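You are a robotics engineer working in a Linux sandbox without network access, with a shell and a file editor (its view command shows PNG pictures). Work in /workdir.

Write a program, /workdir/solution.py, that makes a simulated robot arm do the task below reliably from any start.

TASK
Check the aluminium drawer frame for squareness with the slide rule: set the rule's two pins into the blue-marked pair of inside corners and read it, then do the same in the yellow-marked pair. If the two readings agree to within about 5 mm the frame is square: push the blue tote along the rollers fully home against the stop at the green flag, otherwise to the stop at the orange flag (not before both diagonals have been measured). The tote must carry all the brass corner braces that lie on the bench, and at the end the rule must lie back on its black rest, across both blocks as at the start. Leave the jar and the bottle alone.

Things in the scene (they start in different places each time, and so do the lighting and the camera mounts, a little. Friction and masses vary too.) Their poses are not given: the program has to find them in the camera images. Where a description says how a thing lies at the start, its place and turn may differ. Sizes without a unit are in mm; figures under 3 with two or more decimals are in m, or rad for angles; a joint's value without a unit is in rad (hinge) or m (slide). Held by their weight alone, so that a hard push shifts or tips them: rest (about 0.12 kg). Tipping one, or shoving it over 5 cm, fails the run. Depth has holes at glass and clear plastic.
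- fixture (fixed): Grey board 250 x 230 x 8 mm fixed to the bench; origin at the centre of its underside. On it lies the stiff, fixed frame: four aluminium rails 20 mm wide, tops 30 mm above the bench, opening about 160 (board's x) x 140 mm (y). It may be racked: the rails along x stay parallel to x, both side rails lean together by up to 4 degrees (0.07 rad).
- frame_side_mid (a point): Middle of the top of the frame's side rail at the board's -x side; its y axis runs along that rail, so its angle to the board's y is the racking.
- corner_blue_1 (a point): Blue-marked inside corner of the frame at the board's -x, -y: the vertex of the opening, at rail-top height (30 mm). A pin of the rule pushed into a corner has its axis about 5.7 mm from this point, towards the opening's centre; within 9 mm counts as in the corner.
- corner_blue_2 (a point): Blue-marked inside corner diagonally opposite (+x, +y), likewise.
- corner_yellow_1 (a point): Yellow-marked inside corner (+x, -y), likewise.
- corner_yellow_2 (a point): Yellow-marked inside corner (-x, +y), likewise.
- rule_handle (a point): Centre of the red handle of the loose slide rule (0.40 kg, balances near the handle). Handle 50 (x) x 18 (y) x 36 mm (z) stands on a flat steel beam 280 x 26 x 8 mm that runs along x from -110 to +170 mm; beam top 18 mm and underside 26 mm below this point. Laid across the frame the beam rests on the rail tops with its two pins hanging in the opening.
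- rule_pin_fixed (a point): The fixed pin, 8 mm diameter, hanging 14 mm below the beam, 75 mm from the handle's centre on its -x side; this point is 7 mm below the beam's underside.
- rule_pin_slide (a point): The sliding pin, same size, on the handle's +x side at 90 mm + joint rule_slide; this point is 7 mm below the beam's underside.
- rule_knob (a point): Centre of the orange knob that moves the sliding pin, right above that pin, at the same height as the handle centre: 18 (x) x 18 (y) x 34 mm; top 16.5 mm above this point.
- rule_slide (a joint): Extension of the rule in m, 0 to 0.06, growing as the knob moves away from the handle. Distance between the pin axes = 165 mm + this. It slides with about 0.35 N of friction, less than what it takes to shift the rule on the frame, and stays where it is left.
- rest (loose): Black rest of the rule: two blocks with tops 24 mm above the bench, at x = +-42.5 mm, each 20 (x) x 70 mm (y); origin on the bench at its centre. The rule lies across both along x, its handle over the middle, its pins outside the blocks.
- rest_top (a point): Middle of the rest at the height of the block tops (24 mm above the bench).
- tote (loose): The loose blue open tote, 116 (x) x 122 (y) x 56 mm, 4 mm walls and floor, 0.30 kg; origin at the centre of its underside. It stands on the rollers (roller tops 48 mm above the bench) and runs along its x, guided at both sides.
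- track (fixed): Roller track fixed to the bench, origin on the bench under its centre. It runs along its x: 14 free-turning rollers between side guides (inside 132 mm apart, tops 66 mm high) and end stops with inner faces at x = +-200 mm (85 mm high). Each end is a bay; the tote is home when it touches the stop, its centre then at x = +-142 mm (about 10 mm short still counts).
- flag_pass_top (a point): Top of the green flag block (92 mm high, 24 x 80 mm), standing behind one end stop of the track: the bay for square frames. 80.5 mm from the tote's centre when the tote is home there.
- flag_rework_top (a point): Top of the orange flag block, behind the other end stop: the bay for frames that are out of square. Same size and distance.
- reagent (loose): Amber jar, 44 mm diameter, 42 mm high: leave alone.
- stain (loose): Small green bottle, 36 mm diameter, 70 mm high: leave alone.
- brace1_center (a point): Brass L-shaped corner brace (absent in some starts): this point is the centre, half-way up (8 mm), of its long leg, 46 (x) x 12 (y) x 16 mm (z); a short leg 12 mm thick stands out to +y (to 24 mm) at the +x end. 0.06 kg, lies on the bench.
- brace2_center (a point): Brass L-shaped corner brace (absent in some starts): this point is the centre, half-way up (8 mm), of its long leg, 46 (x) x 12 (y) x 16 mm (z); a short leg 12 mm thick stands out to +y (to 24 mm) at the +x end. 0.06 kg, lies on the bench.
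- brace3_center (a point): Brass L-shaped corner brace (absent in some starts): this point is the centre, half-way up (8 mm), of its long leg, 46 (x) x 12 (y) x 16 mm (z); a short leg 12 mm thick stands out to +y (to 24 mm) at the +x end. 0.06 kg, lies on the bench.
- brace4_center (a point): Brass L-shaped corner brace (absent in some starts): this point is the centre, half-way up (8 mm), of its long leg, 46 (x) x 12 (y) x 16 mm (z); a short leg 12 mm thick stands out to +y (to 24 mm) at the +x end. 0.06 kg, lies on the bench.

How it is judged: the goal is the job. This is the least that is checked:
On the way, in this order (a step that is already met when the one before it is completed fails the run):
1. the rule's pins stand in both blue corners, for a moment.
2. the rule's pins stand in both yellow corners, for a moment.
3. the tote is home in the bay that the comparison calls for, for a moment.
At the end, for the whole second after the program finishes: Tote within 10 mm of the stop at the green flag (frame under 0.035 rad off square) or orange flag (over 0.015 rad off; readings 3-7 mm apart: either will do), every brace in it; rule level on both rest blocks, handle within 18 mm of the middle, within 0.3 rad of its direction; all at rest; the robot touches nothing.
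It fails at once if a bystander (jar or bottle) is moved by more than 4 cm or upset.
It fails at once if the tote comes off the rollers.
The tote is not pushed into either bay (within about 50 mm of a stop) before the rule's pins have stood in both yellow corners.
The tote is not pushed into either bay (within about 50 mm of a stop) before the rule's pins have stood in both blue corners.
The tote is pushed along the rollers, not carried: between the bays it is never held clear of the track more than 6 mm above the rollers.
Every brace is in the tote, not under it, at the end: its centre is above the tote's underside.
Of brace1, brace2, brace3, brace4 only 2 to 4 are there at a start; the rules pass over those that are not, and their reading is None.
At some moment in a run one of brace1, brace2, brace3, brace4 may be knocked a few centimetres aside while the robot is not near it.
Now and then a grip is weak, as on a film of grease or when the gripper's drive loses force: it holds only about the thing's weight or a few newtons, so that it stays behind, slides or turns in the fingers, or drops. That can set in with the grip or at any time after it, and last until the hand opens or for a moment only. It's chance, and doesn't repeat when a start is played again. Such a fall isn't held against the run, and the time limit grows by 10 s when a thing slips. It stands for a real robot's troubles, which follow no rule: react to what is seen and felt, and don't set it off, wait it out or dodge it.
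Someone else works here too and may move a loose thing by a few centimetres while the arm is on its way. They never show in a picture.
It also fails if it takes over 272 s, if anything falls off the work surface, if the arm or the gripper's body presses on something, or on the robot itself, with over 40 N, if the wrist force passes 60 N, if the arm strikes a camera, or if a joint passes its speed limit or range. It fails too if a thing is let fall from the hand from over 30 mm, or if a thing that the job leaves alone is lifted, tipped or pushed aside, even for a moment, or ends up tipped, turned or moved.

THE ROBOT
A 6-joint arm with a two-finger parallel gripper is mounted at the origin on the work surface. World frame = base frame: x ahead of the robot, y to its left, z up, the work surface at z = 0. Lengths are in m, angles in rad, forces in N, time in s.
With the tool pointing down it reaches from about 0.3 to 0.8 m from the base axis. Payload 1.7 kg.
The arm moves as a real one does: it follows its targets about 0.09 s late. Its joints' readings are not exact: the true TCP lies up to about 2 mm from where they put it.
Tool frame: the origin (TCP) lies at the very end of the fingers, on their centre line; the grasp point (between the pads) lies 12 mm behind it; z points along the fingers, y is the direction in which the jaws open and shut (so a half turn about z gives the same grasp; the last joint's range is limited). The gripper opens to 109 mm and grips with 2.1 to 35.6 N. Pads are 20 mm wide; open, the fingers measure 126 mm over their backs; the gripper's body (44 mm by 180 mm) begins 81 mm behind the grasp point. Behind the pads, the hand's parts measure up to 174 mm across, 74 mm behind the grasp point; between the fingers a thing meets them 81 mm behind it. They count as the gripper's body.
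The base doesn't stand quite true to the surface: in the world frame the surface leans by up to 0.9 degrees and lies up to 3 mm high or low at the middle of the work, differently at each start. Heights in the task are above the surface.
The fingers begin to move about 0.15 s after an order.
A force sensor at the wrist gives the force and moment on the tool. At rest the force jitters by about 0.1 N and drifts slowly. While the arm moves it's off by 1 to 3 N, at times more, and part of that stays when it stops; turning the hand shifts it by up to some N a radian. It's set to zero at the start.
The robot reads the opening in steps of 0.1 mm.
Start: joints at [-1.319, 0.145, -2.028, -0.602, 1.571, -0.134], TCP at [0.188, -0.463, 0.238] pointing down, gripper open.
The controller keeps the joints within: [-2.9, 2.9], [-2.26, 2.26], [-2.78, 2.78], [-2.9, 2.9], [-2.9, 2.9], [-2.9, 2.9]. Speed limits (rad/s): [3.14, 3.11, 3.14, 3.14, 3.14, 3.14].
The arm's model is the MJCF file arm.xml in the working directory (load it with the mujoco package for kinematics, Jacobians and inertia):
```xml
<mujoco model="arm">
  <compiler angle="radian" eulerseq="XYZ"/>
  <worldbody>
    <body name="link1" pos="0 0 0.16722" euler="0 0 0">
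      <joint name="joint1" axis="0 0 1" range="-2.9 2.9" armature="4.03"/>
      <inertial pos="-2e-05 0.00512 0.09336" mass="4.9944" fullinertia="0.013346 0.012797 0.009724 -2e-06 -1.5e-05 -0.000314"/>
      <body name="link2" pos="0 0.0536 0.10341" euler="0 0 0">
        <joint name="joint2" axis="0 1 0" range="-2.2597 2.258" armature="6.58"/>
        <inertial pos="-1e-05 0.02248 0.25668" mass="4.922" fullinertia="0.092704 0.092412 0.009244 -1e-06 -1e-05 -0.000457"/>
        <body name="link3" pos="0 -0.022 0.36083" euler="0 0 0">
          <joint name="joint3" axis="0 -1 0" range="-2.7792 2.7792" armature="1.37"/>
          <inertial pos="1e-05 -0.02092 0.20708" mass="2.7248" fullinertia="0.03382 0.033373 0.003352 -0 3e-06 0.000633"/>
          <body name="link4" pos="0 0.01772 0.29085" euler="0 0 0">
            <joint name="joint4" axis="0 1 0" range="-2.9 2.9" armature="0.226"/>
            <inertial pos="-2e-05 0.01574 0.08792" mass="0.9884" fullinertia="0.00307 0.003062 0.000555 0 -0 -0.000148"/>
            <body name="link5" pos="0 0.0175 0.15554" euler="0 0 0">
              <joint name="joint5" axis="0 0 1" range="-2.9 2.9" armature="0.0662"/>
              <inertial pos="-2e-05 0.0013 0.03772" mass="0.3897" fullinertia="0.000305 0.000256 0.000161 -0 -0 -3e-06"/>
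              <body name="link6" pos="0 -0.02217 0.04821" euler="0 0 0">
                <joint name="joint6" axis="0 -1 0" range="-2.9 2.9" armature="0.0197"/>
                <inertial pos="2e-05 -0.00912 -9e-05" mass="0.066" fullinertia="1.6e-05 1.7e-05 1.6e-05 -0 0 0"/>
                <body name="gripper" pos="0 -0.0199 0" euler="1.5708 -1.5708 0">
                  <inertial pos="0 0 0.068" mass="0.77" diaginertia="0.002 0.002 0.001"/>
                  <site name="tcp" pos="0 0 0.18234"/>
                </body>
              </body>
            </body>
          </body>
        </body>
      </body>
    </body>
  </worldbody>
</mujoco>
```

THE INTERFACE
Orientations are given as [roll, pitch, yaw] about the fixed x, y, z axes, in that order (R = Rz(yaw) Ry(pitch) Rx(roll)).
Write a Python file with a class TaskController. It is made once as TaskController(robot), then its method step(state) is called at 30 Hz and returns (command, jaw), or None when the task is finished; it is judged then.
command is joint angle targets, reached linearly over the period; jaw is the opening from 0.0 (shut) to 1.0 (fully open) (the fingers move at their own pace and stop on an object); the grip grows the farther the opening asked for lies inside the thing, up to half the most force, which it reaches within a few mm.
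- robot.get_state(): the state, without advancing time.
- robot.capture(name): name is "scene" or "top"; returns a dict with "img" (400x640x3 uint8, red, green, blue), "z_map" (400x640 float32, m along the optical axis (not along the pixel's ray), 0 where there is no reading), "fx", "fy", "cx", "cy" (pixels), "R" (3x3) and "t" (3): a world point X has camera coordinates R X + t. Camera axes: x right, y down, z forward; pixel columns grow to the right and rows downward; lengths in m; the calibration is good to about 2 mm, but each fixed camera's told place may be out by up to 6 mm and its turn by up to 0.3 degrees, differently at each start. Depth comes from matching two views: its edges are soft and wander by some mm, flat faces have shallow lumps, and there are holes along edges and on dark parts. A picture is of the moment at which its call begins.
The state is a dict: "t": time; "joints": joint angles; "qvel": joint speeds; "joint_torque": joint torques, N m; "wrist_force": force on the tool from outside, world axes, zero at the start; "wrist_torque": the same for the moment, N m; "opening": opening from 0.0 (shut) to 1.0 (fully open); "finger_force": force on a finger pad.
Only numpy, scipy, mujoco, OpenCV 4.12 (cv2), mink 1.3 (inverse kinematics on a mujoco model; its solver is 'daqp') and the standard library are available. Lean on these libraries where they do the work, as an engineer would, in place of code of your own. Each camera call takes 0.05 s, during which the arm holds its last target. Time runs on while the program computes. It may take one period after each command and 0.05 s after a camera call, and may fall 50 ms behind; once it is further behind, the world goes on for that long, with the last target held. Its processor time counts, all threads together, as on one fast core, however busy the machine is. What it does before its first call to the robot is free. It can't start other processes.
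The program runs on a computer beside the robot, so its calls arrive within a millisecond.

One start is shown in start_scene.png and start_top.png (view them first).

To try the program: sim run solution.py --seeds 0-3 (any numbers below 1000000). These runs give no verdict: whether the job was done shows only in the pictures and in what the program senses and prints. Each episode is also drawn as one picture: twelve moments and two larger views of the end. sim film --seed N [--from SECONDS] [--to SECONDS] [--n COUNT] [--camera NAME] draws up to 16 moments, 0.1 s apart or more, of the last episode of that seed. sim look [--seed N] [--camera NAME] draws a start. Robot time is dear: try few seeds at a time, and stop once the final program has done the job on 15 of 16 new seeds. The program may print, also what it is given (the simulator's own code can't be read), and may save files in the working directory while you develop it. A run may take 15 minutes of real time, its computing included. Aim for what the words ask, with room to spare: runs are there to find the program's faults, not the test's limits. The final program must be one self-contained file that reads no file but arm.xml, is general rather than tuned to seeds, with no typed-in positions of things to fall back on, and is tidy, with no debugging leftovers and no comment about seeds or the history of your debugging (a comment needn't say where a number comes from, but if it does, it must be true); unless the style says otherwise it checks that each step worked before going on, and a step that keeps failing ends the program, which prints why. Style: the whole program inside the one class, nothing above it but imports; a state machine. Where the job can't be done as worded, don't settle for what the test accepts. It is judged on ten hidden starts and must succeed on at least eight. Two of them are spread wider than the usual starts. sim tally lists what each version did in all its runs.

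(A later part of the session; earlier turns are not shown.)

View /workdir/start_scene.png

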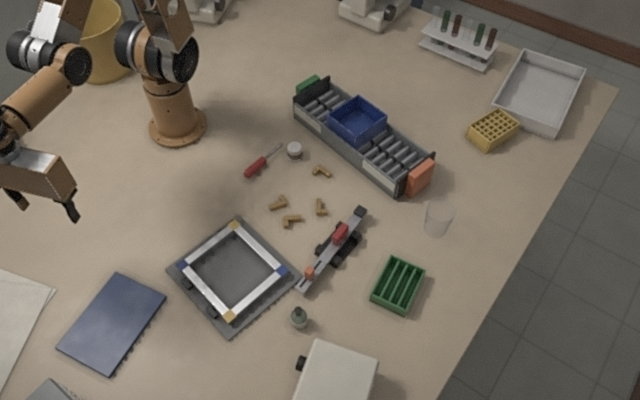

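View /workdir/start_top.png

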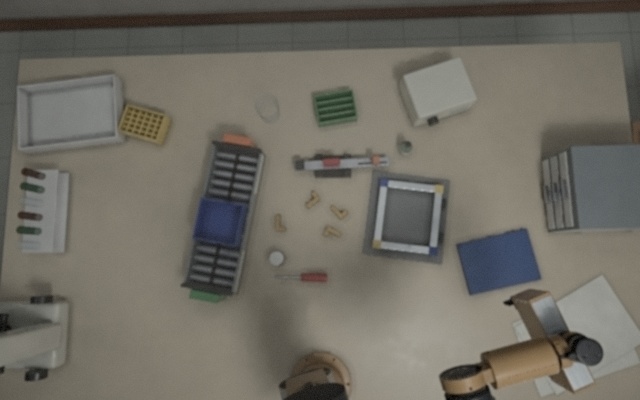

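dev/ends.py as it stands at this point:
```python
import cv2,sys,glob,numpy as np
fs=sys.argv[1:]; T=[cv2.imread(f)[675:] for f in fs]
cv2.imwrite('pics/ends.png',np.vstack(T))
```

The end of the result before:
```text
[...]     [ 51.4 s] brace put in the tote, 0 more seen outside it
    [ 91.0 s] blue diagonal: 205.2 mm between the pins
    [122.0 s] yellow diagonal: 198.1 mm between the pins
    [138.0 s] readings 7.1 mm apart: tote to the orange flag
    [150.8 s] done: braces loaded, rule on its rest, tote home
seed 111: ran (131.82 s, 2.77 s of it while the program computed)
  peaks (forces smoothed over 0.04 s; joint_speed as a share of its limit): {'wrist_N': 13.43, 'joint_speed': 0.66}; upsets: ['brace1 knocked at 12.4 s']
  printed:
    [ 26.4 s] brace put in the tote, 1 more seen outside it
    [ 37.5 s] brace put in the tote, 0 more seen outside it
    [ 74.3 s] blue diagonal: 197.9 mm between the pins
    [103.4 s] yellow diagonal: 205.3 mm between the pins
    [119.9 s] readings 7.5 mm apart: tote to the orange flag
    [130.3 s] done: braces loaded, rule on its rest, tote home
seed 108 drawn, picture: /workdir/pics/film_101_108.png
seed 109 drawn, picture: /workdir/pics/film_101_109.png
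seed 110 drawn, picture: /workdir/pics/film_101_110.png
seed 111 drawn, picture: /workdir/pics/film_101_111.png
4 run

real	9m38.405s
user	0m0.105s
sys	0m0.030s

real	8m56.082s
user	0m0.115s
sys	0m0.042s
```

```bash
cd /workdir && python dev/ends.py pics/film_97_10[4-7].png && cp pics/ends.png pics/endsA.png && python dev/ends.py pics/film_101_1{08,09,10,11}.png && cp pics/ends.png pics/endsB.png
```

View /workdir/pics/endsA.png

View /workdir/pics/endsB.png

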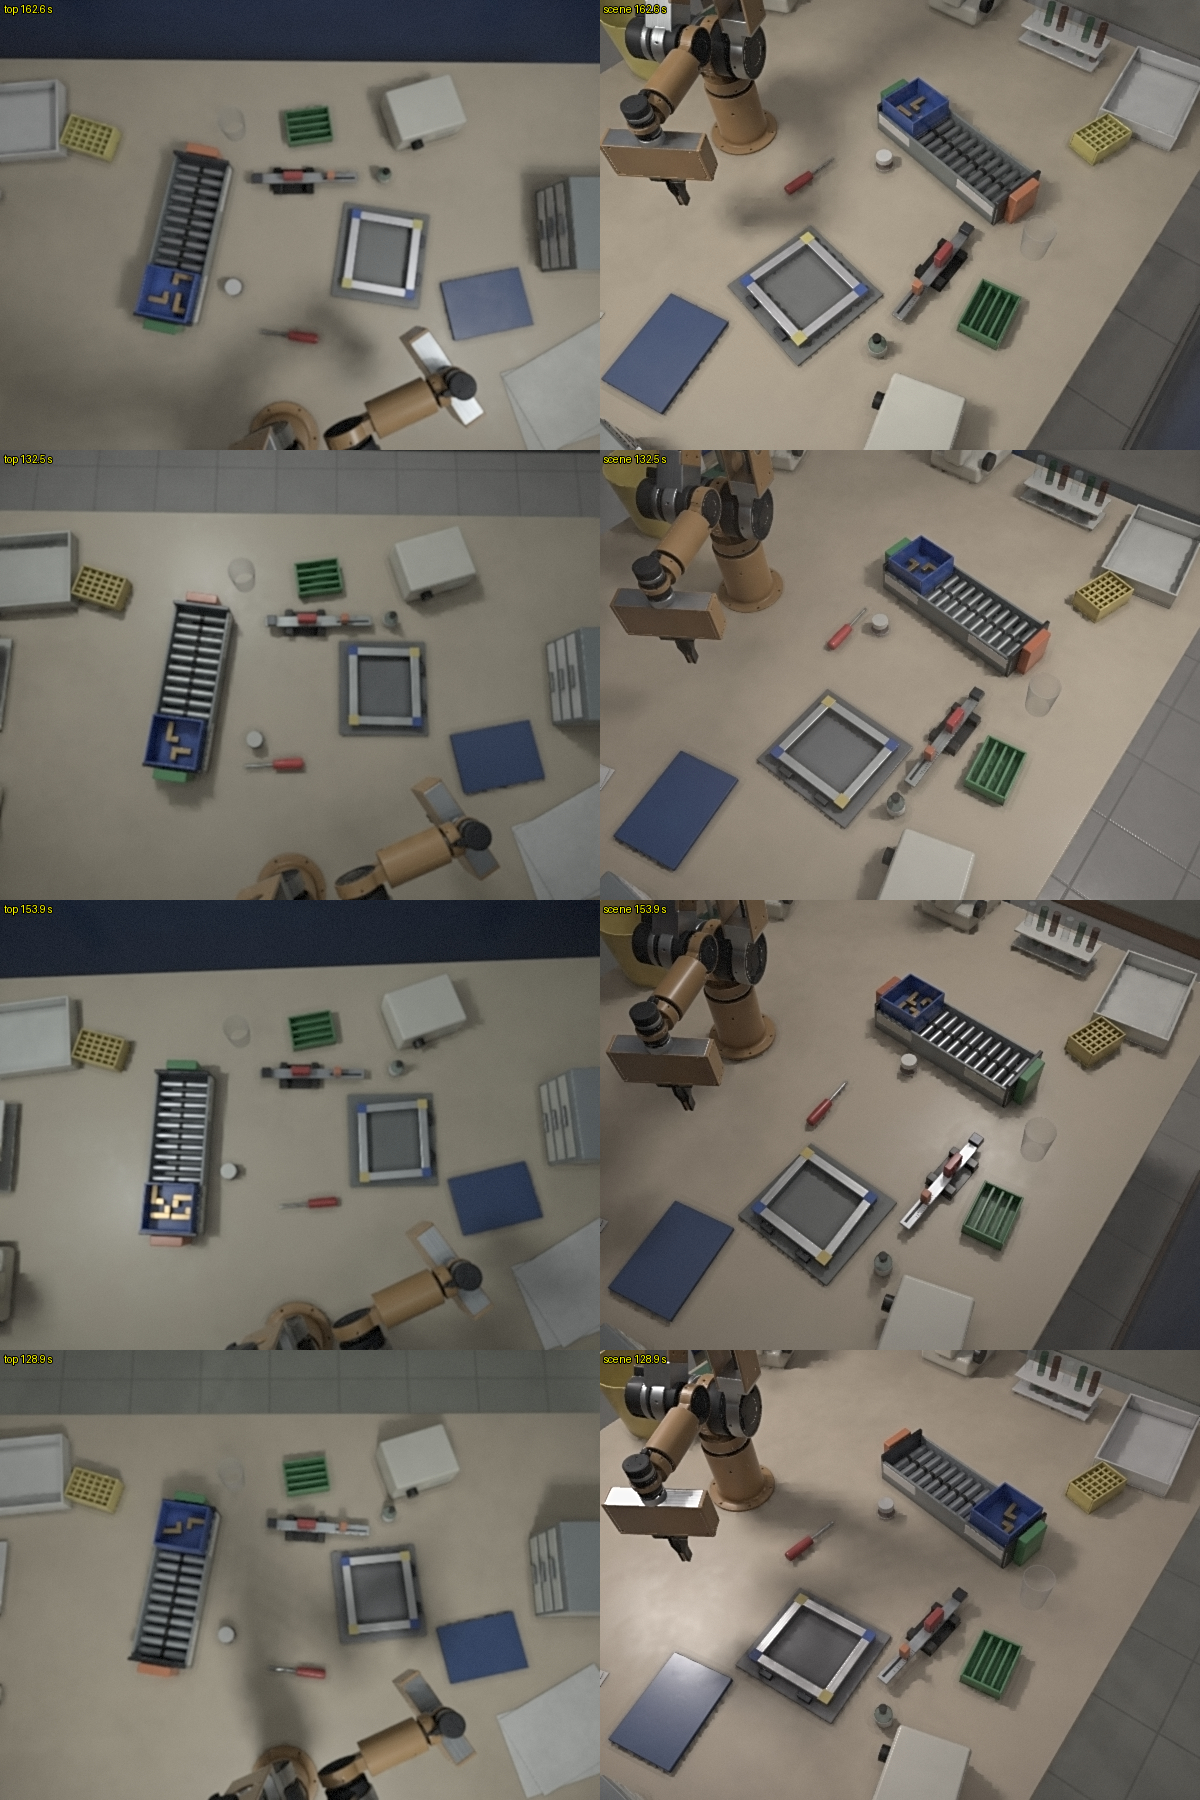

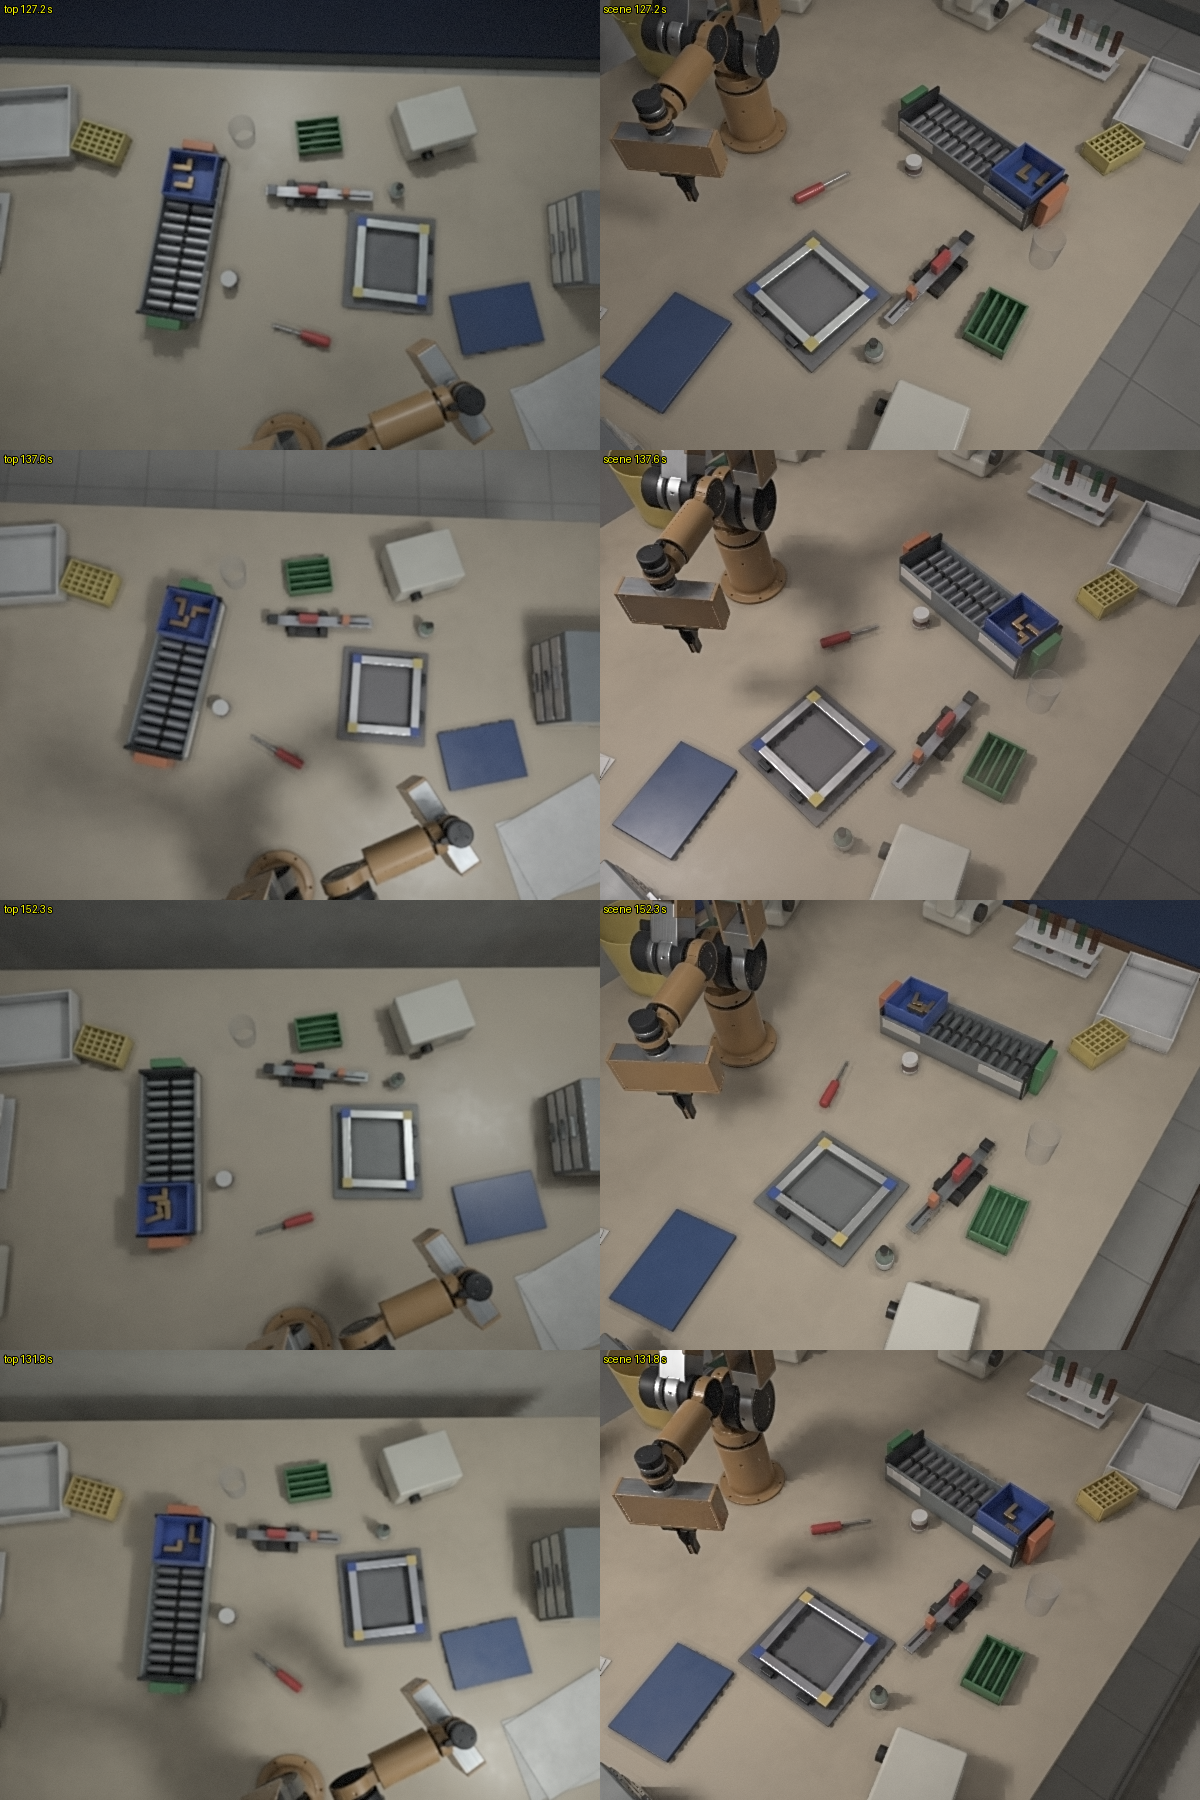

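```bash
cd /workdir && md5sum solution.py; sim run solution.py --seeds 112-115 2>&1 | tee dev/f4.txt; sim run solution.py --seeds 116-119 2>&1 | tee dev/f5.txt; python dev/ends.py $(grep -o '/workdir/pics/.*png' dev/f4.txt) && cp pics/ends.png pics/endsA.png; python dev/ends.py $(grep -o '/workdir/pics/.*png' dev/f5.txt) && cp pics/ends.png pics/endsB.png; sim tally | tail -5
```

```text
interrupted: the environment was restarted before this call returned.
```

Call bash:
```json
{"restart": true}
```

```bash
cd /workdir; md5sum solution.py; python -m py_compile solution.py && echo compiles; grep -cE "seed|debug|self\.note|self\.dump" solution.py; ls -l dev/f[1-5].txt; cat dev/f4.txt dev/f5.txt; ls -t pics | head -8; pgrep -af "sim run"; timeout 30 sim tally | tail -8
```

```text
c67b441565e9a7f71028437d4bdf1957  solution.py
compiles
0
-rw-r--r-- 1 agent agent 3214 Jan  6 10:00 dev/f1.txt
-rw-r--r-- 1 agent agent 2894 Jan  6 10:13 dev/f2.txt
-rw-r--r-- 1 agent agent 2694 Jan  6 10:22 dev/f3.txt
-rw-r--r-- 1 agent agent 2657 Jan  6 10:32 dev/f4.txt
-rw-r--r-- 1 agent agent    0 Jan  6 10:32 dev/f5.txt
seed 112: ran (141.82 s, 2.67 s of it while the program computed)
  peaks (forces smoothed over 0.04 s; joint_speed as a share of its limit): {'wrist_N': 29.33, 'joint_speed': 0.66}; upsets: ['brace3 knocked at 52.0 s']
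  printed:
    [ 28.8 s] brace put in the tote, 1 more seen outside it
    [ 40.2 s] brace put in the tote, 0 more seen outside it
    [ 80.2 s] blue diagonal: 207.4 mm between the pins
    [111.4 s] yellow diagonal: 195.6 mm between the pins
    [127.7 s] readings 11.8 mm apart: tote to the orange flag
    [140.3 s] done: braces loaded, rule on its rest, tote home
seed 113: ran (138.76 s, 2.92 s of it while the program computed)
  peaks (forces smoothed over 0.04 s; joint_speed as a share of its limit): {'wrist_N': 14.11, 'joint_speed': 0.66}
  printed:
    [ 27.9 s] brace put in the tote, 2 more seen outside it
    [ 39.4 s] brace put in the tote, 1 more seen outside it
    [ 50.8 s] brace put in the tote, 0 more seen outside it
    [ 80.3 s] blue diagonal: 202.2 mm between the pins
    [109.5 s] yellow diagonal: 201.2 mm between the pins
    [125.4 s] readings 1.0 mm apart: tote to the green flag
    [137.2 s] done: braces loaded, rule on its rest, tote home
seed 114: ran (145.62 s, 3.58 s of it while the program computed)
  peaks (forces smoothed over 0.04 s; joint_speed as a share of its limit): {'wrist_N': 13.72, 'joint_speed': 0.66}; upsets: ['brace1 knocked at 8.6 s']
  printed:
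    [ 28.0 s] brace put in the tote, 2 more seen outside it
    [ 40.0 s] brace put in the tote, 1 more seen outside it
    [ 51.5 s] brace put in the tote, 0 more seen outside it
    [ 82.4 s] blue diagonal: 200.1 mm between the pins
    [112.1 s] yellow diagonal: 203.2 mm between the pins
    [131.0 s] readings 3.0 mm apart: tote to the green flag
    [144.1 s] done: braces loaded, rule on its rest, tote home
seed 115: ran (125.5 s, 2.4 s of it while the program computed)
  peaks (forces smoothed over 0.04 s; joint_speed as a share of its limit): {'wrist_N': 21.56, 'joint_speed': 0.66}; upsets: ['brace1 knocked at 40.0 s']
  printed:
    [ 27.9 s] brace put in the tote, 1 more seen outside it
    [ 38.7 s] brace put in the tote, 0 more seen outside it
    [ 68.1 s] blue diagonal: 208.4 mm between the pins
    [ 96.9 s] yellow diagonal: 194.6 mm between the pins
    [113.2 s] readings 13.8 mm apart: tote to the orange flag
    [124.0 s] done: braces loaded, rule on its rest, tote home
seed 112 drawn, picture: /workdir/pics/film_105_112.png
seed 113 drawn, picture: /workdir/pics/film_105_113.png
seed 114 drawn, picture: /workdir/pics/film_105_114.png
seed 115 drawn, picture: /workdir/pics/film_105_115.png
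4 run
film_105_115.png
film_105_114.png
film_105_113.png
film_105_112.png
endsB.png
ends.png
endsA.png
film_101_111.png
version 10, dev/run.py: 4 runs, on seeds 3,5-6,12; peak wrist force 29 N, highest fall 7 mm, largest shift of a thing to be left alone 0 mm
version 11, dev/grab.py: 32 runs, on seeds 24-55; peak wrist force 0 N, highest fall 0 mm, largest shift of a thing to be left alone 0 mm
version 12, dev/exp.py: 4 runs, on seeds 7,9,21,36; peak wrist force 28 N, highest fall 97 mm, largest shift of a thing to be left alone 32 mm
version 13, dev/exp.py: 4 runs, on seeds 7,9,21,36; peak wrist force 28 N, highest fall 8 mm, largest shift of a thing to be left alone 2 mm
version 14, dev/exp.py: 4 runs, on seeds 7,9,21,36; peak wrist force 28 N, highest fall 21 mm, largest shift of a thing to be left alone 2 mm
version 15, dev/exp.py: 1 runs, on seeds 36; peak wrist force 26 N, highest fall 14 mm, largest shift of a thing to be left alone 0 mm
version 16, solution.py: 4 runs, on seeds 100-103; peak wrist force 30 N, highest fall 7 mm, largest shift of a thing to be left alone 0 mm
version 17, solution.py as it stands: 16 runs, on seeds 104-119; peak wrist force 31 N, highest fall 7 mm, largest shift of a thing to be left alone 0 mm
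```

```bash
cd /workdir && python dev/ends.py pics/film_105_11[2-5].png && cp pics/ends.png pics/endsA.png; for s in 116 117 118 119; do timeout 15 sim film --seed $s --n 4 2>&1 | tail -1; done
```

View /workdir/pics/endsA.png

```text
picture: /workdir/pics/part_5_116.png
picture: /workdir/pics/part_6_117.png
picture: /workdir/pics/part_7_118.png
picture: /workdir/pics/part_8_119.png
```

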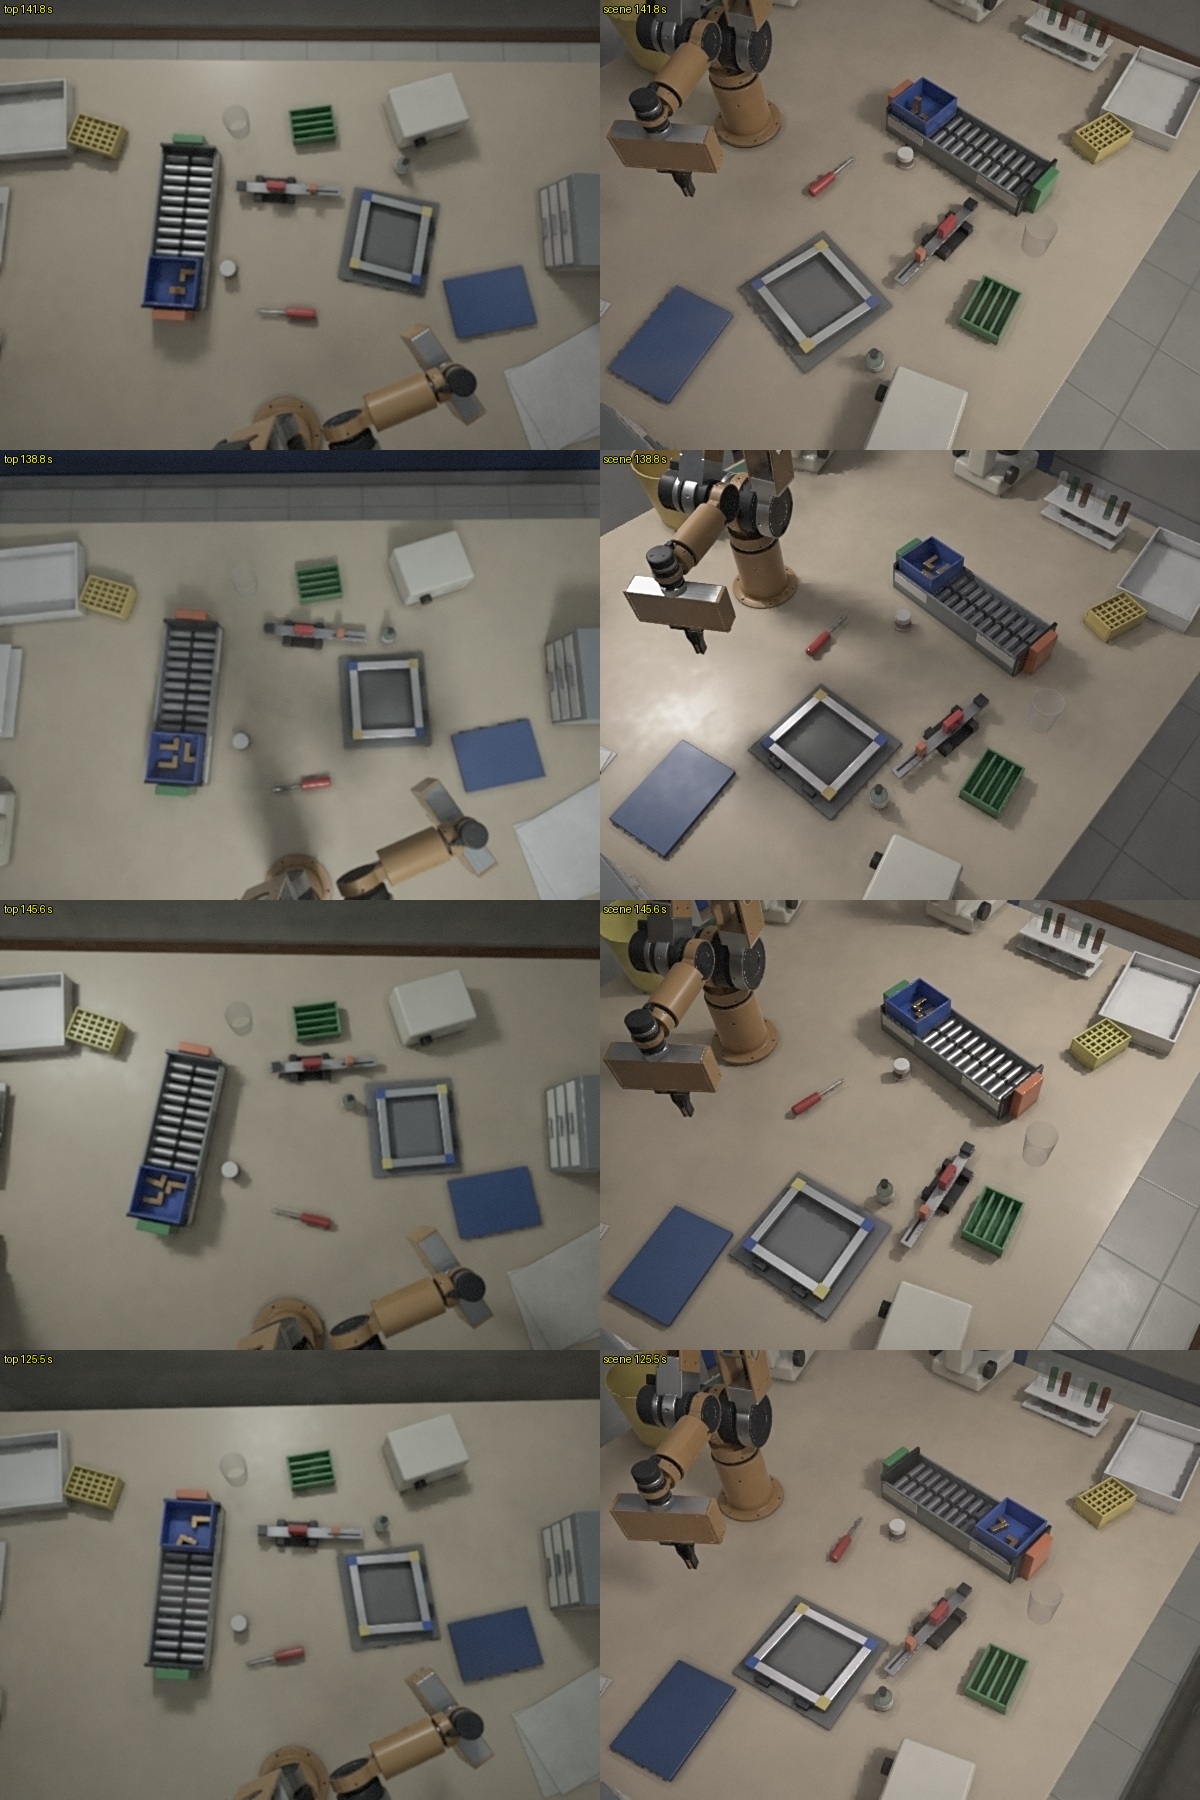

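```bash
cd /workdir && python -c "
import cv2,numpy as np
T=[cv2.imread(f'pics/part_{5+i}_{116+i}.png') for i in range(4)]; print([t.shape for t in T])
cv2.imwrite('pics/endsB.png',np.vstack(T))"
```

View /workdir/pics/endsB.png

```text
[(900, 1200, 3), (900, 1200, 3), (900, 1200, 3), (900, 1200, 3)]
```

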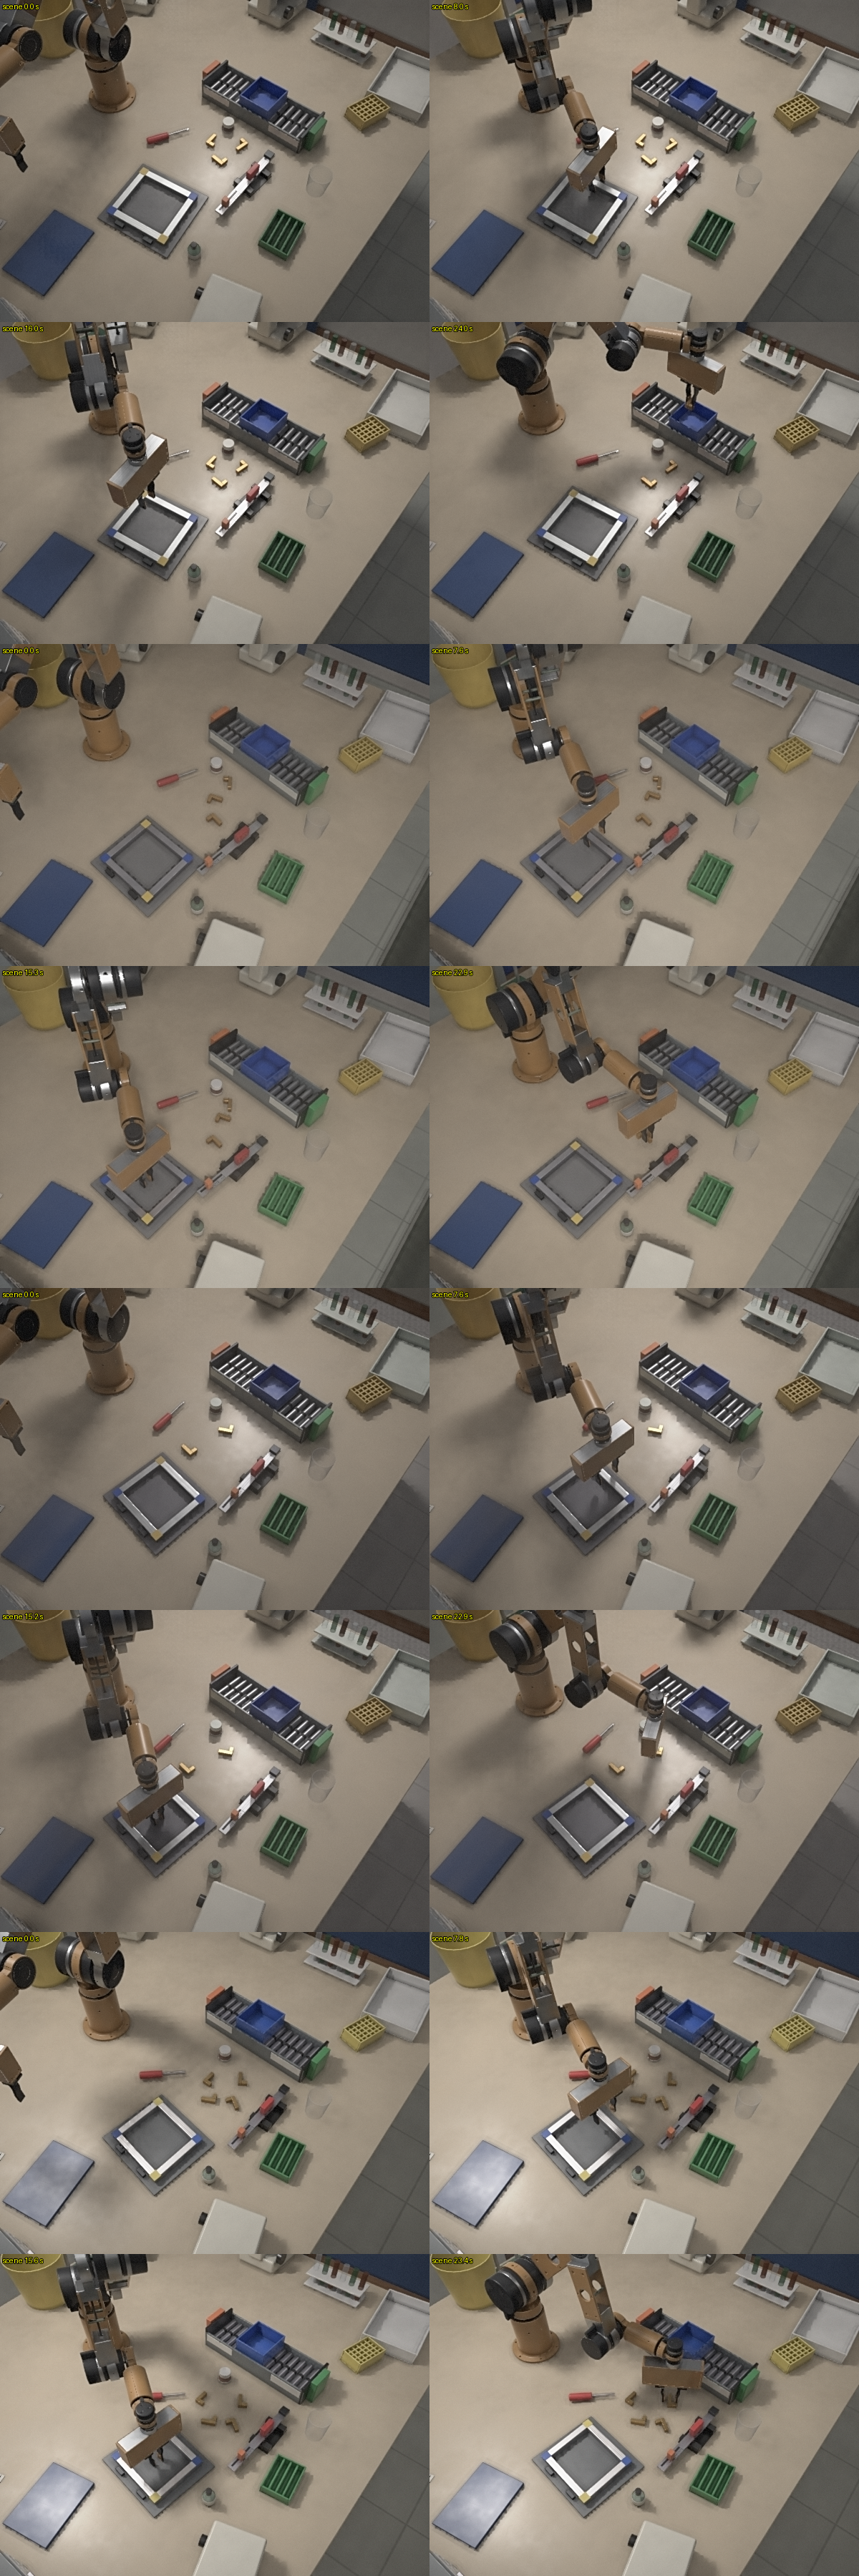

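```bash
cd /workdir; left=$(( $(date -d 11:26:00 +%s) - $(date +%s) )); timeout -k 5 $left sim run solution.py --seeds 116-119 > dev/f5.txt 2>&1; echo rc $?; cat dev/f5.txt; rm -f pics/ends.png; python dev/ends.py $(grep -o '/workdir/pics/.*png' dev/f5.txt); timeout 10 sim tally | tail -1; md5sum solution.py
```

View /workdir/pics/ends.png

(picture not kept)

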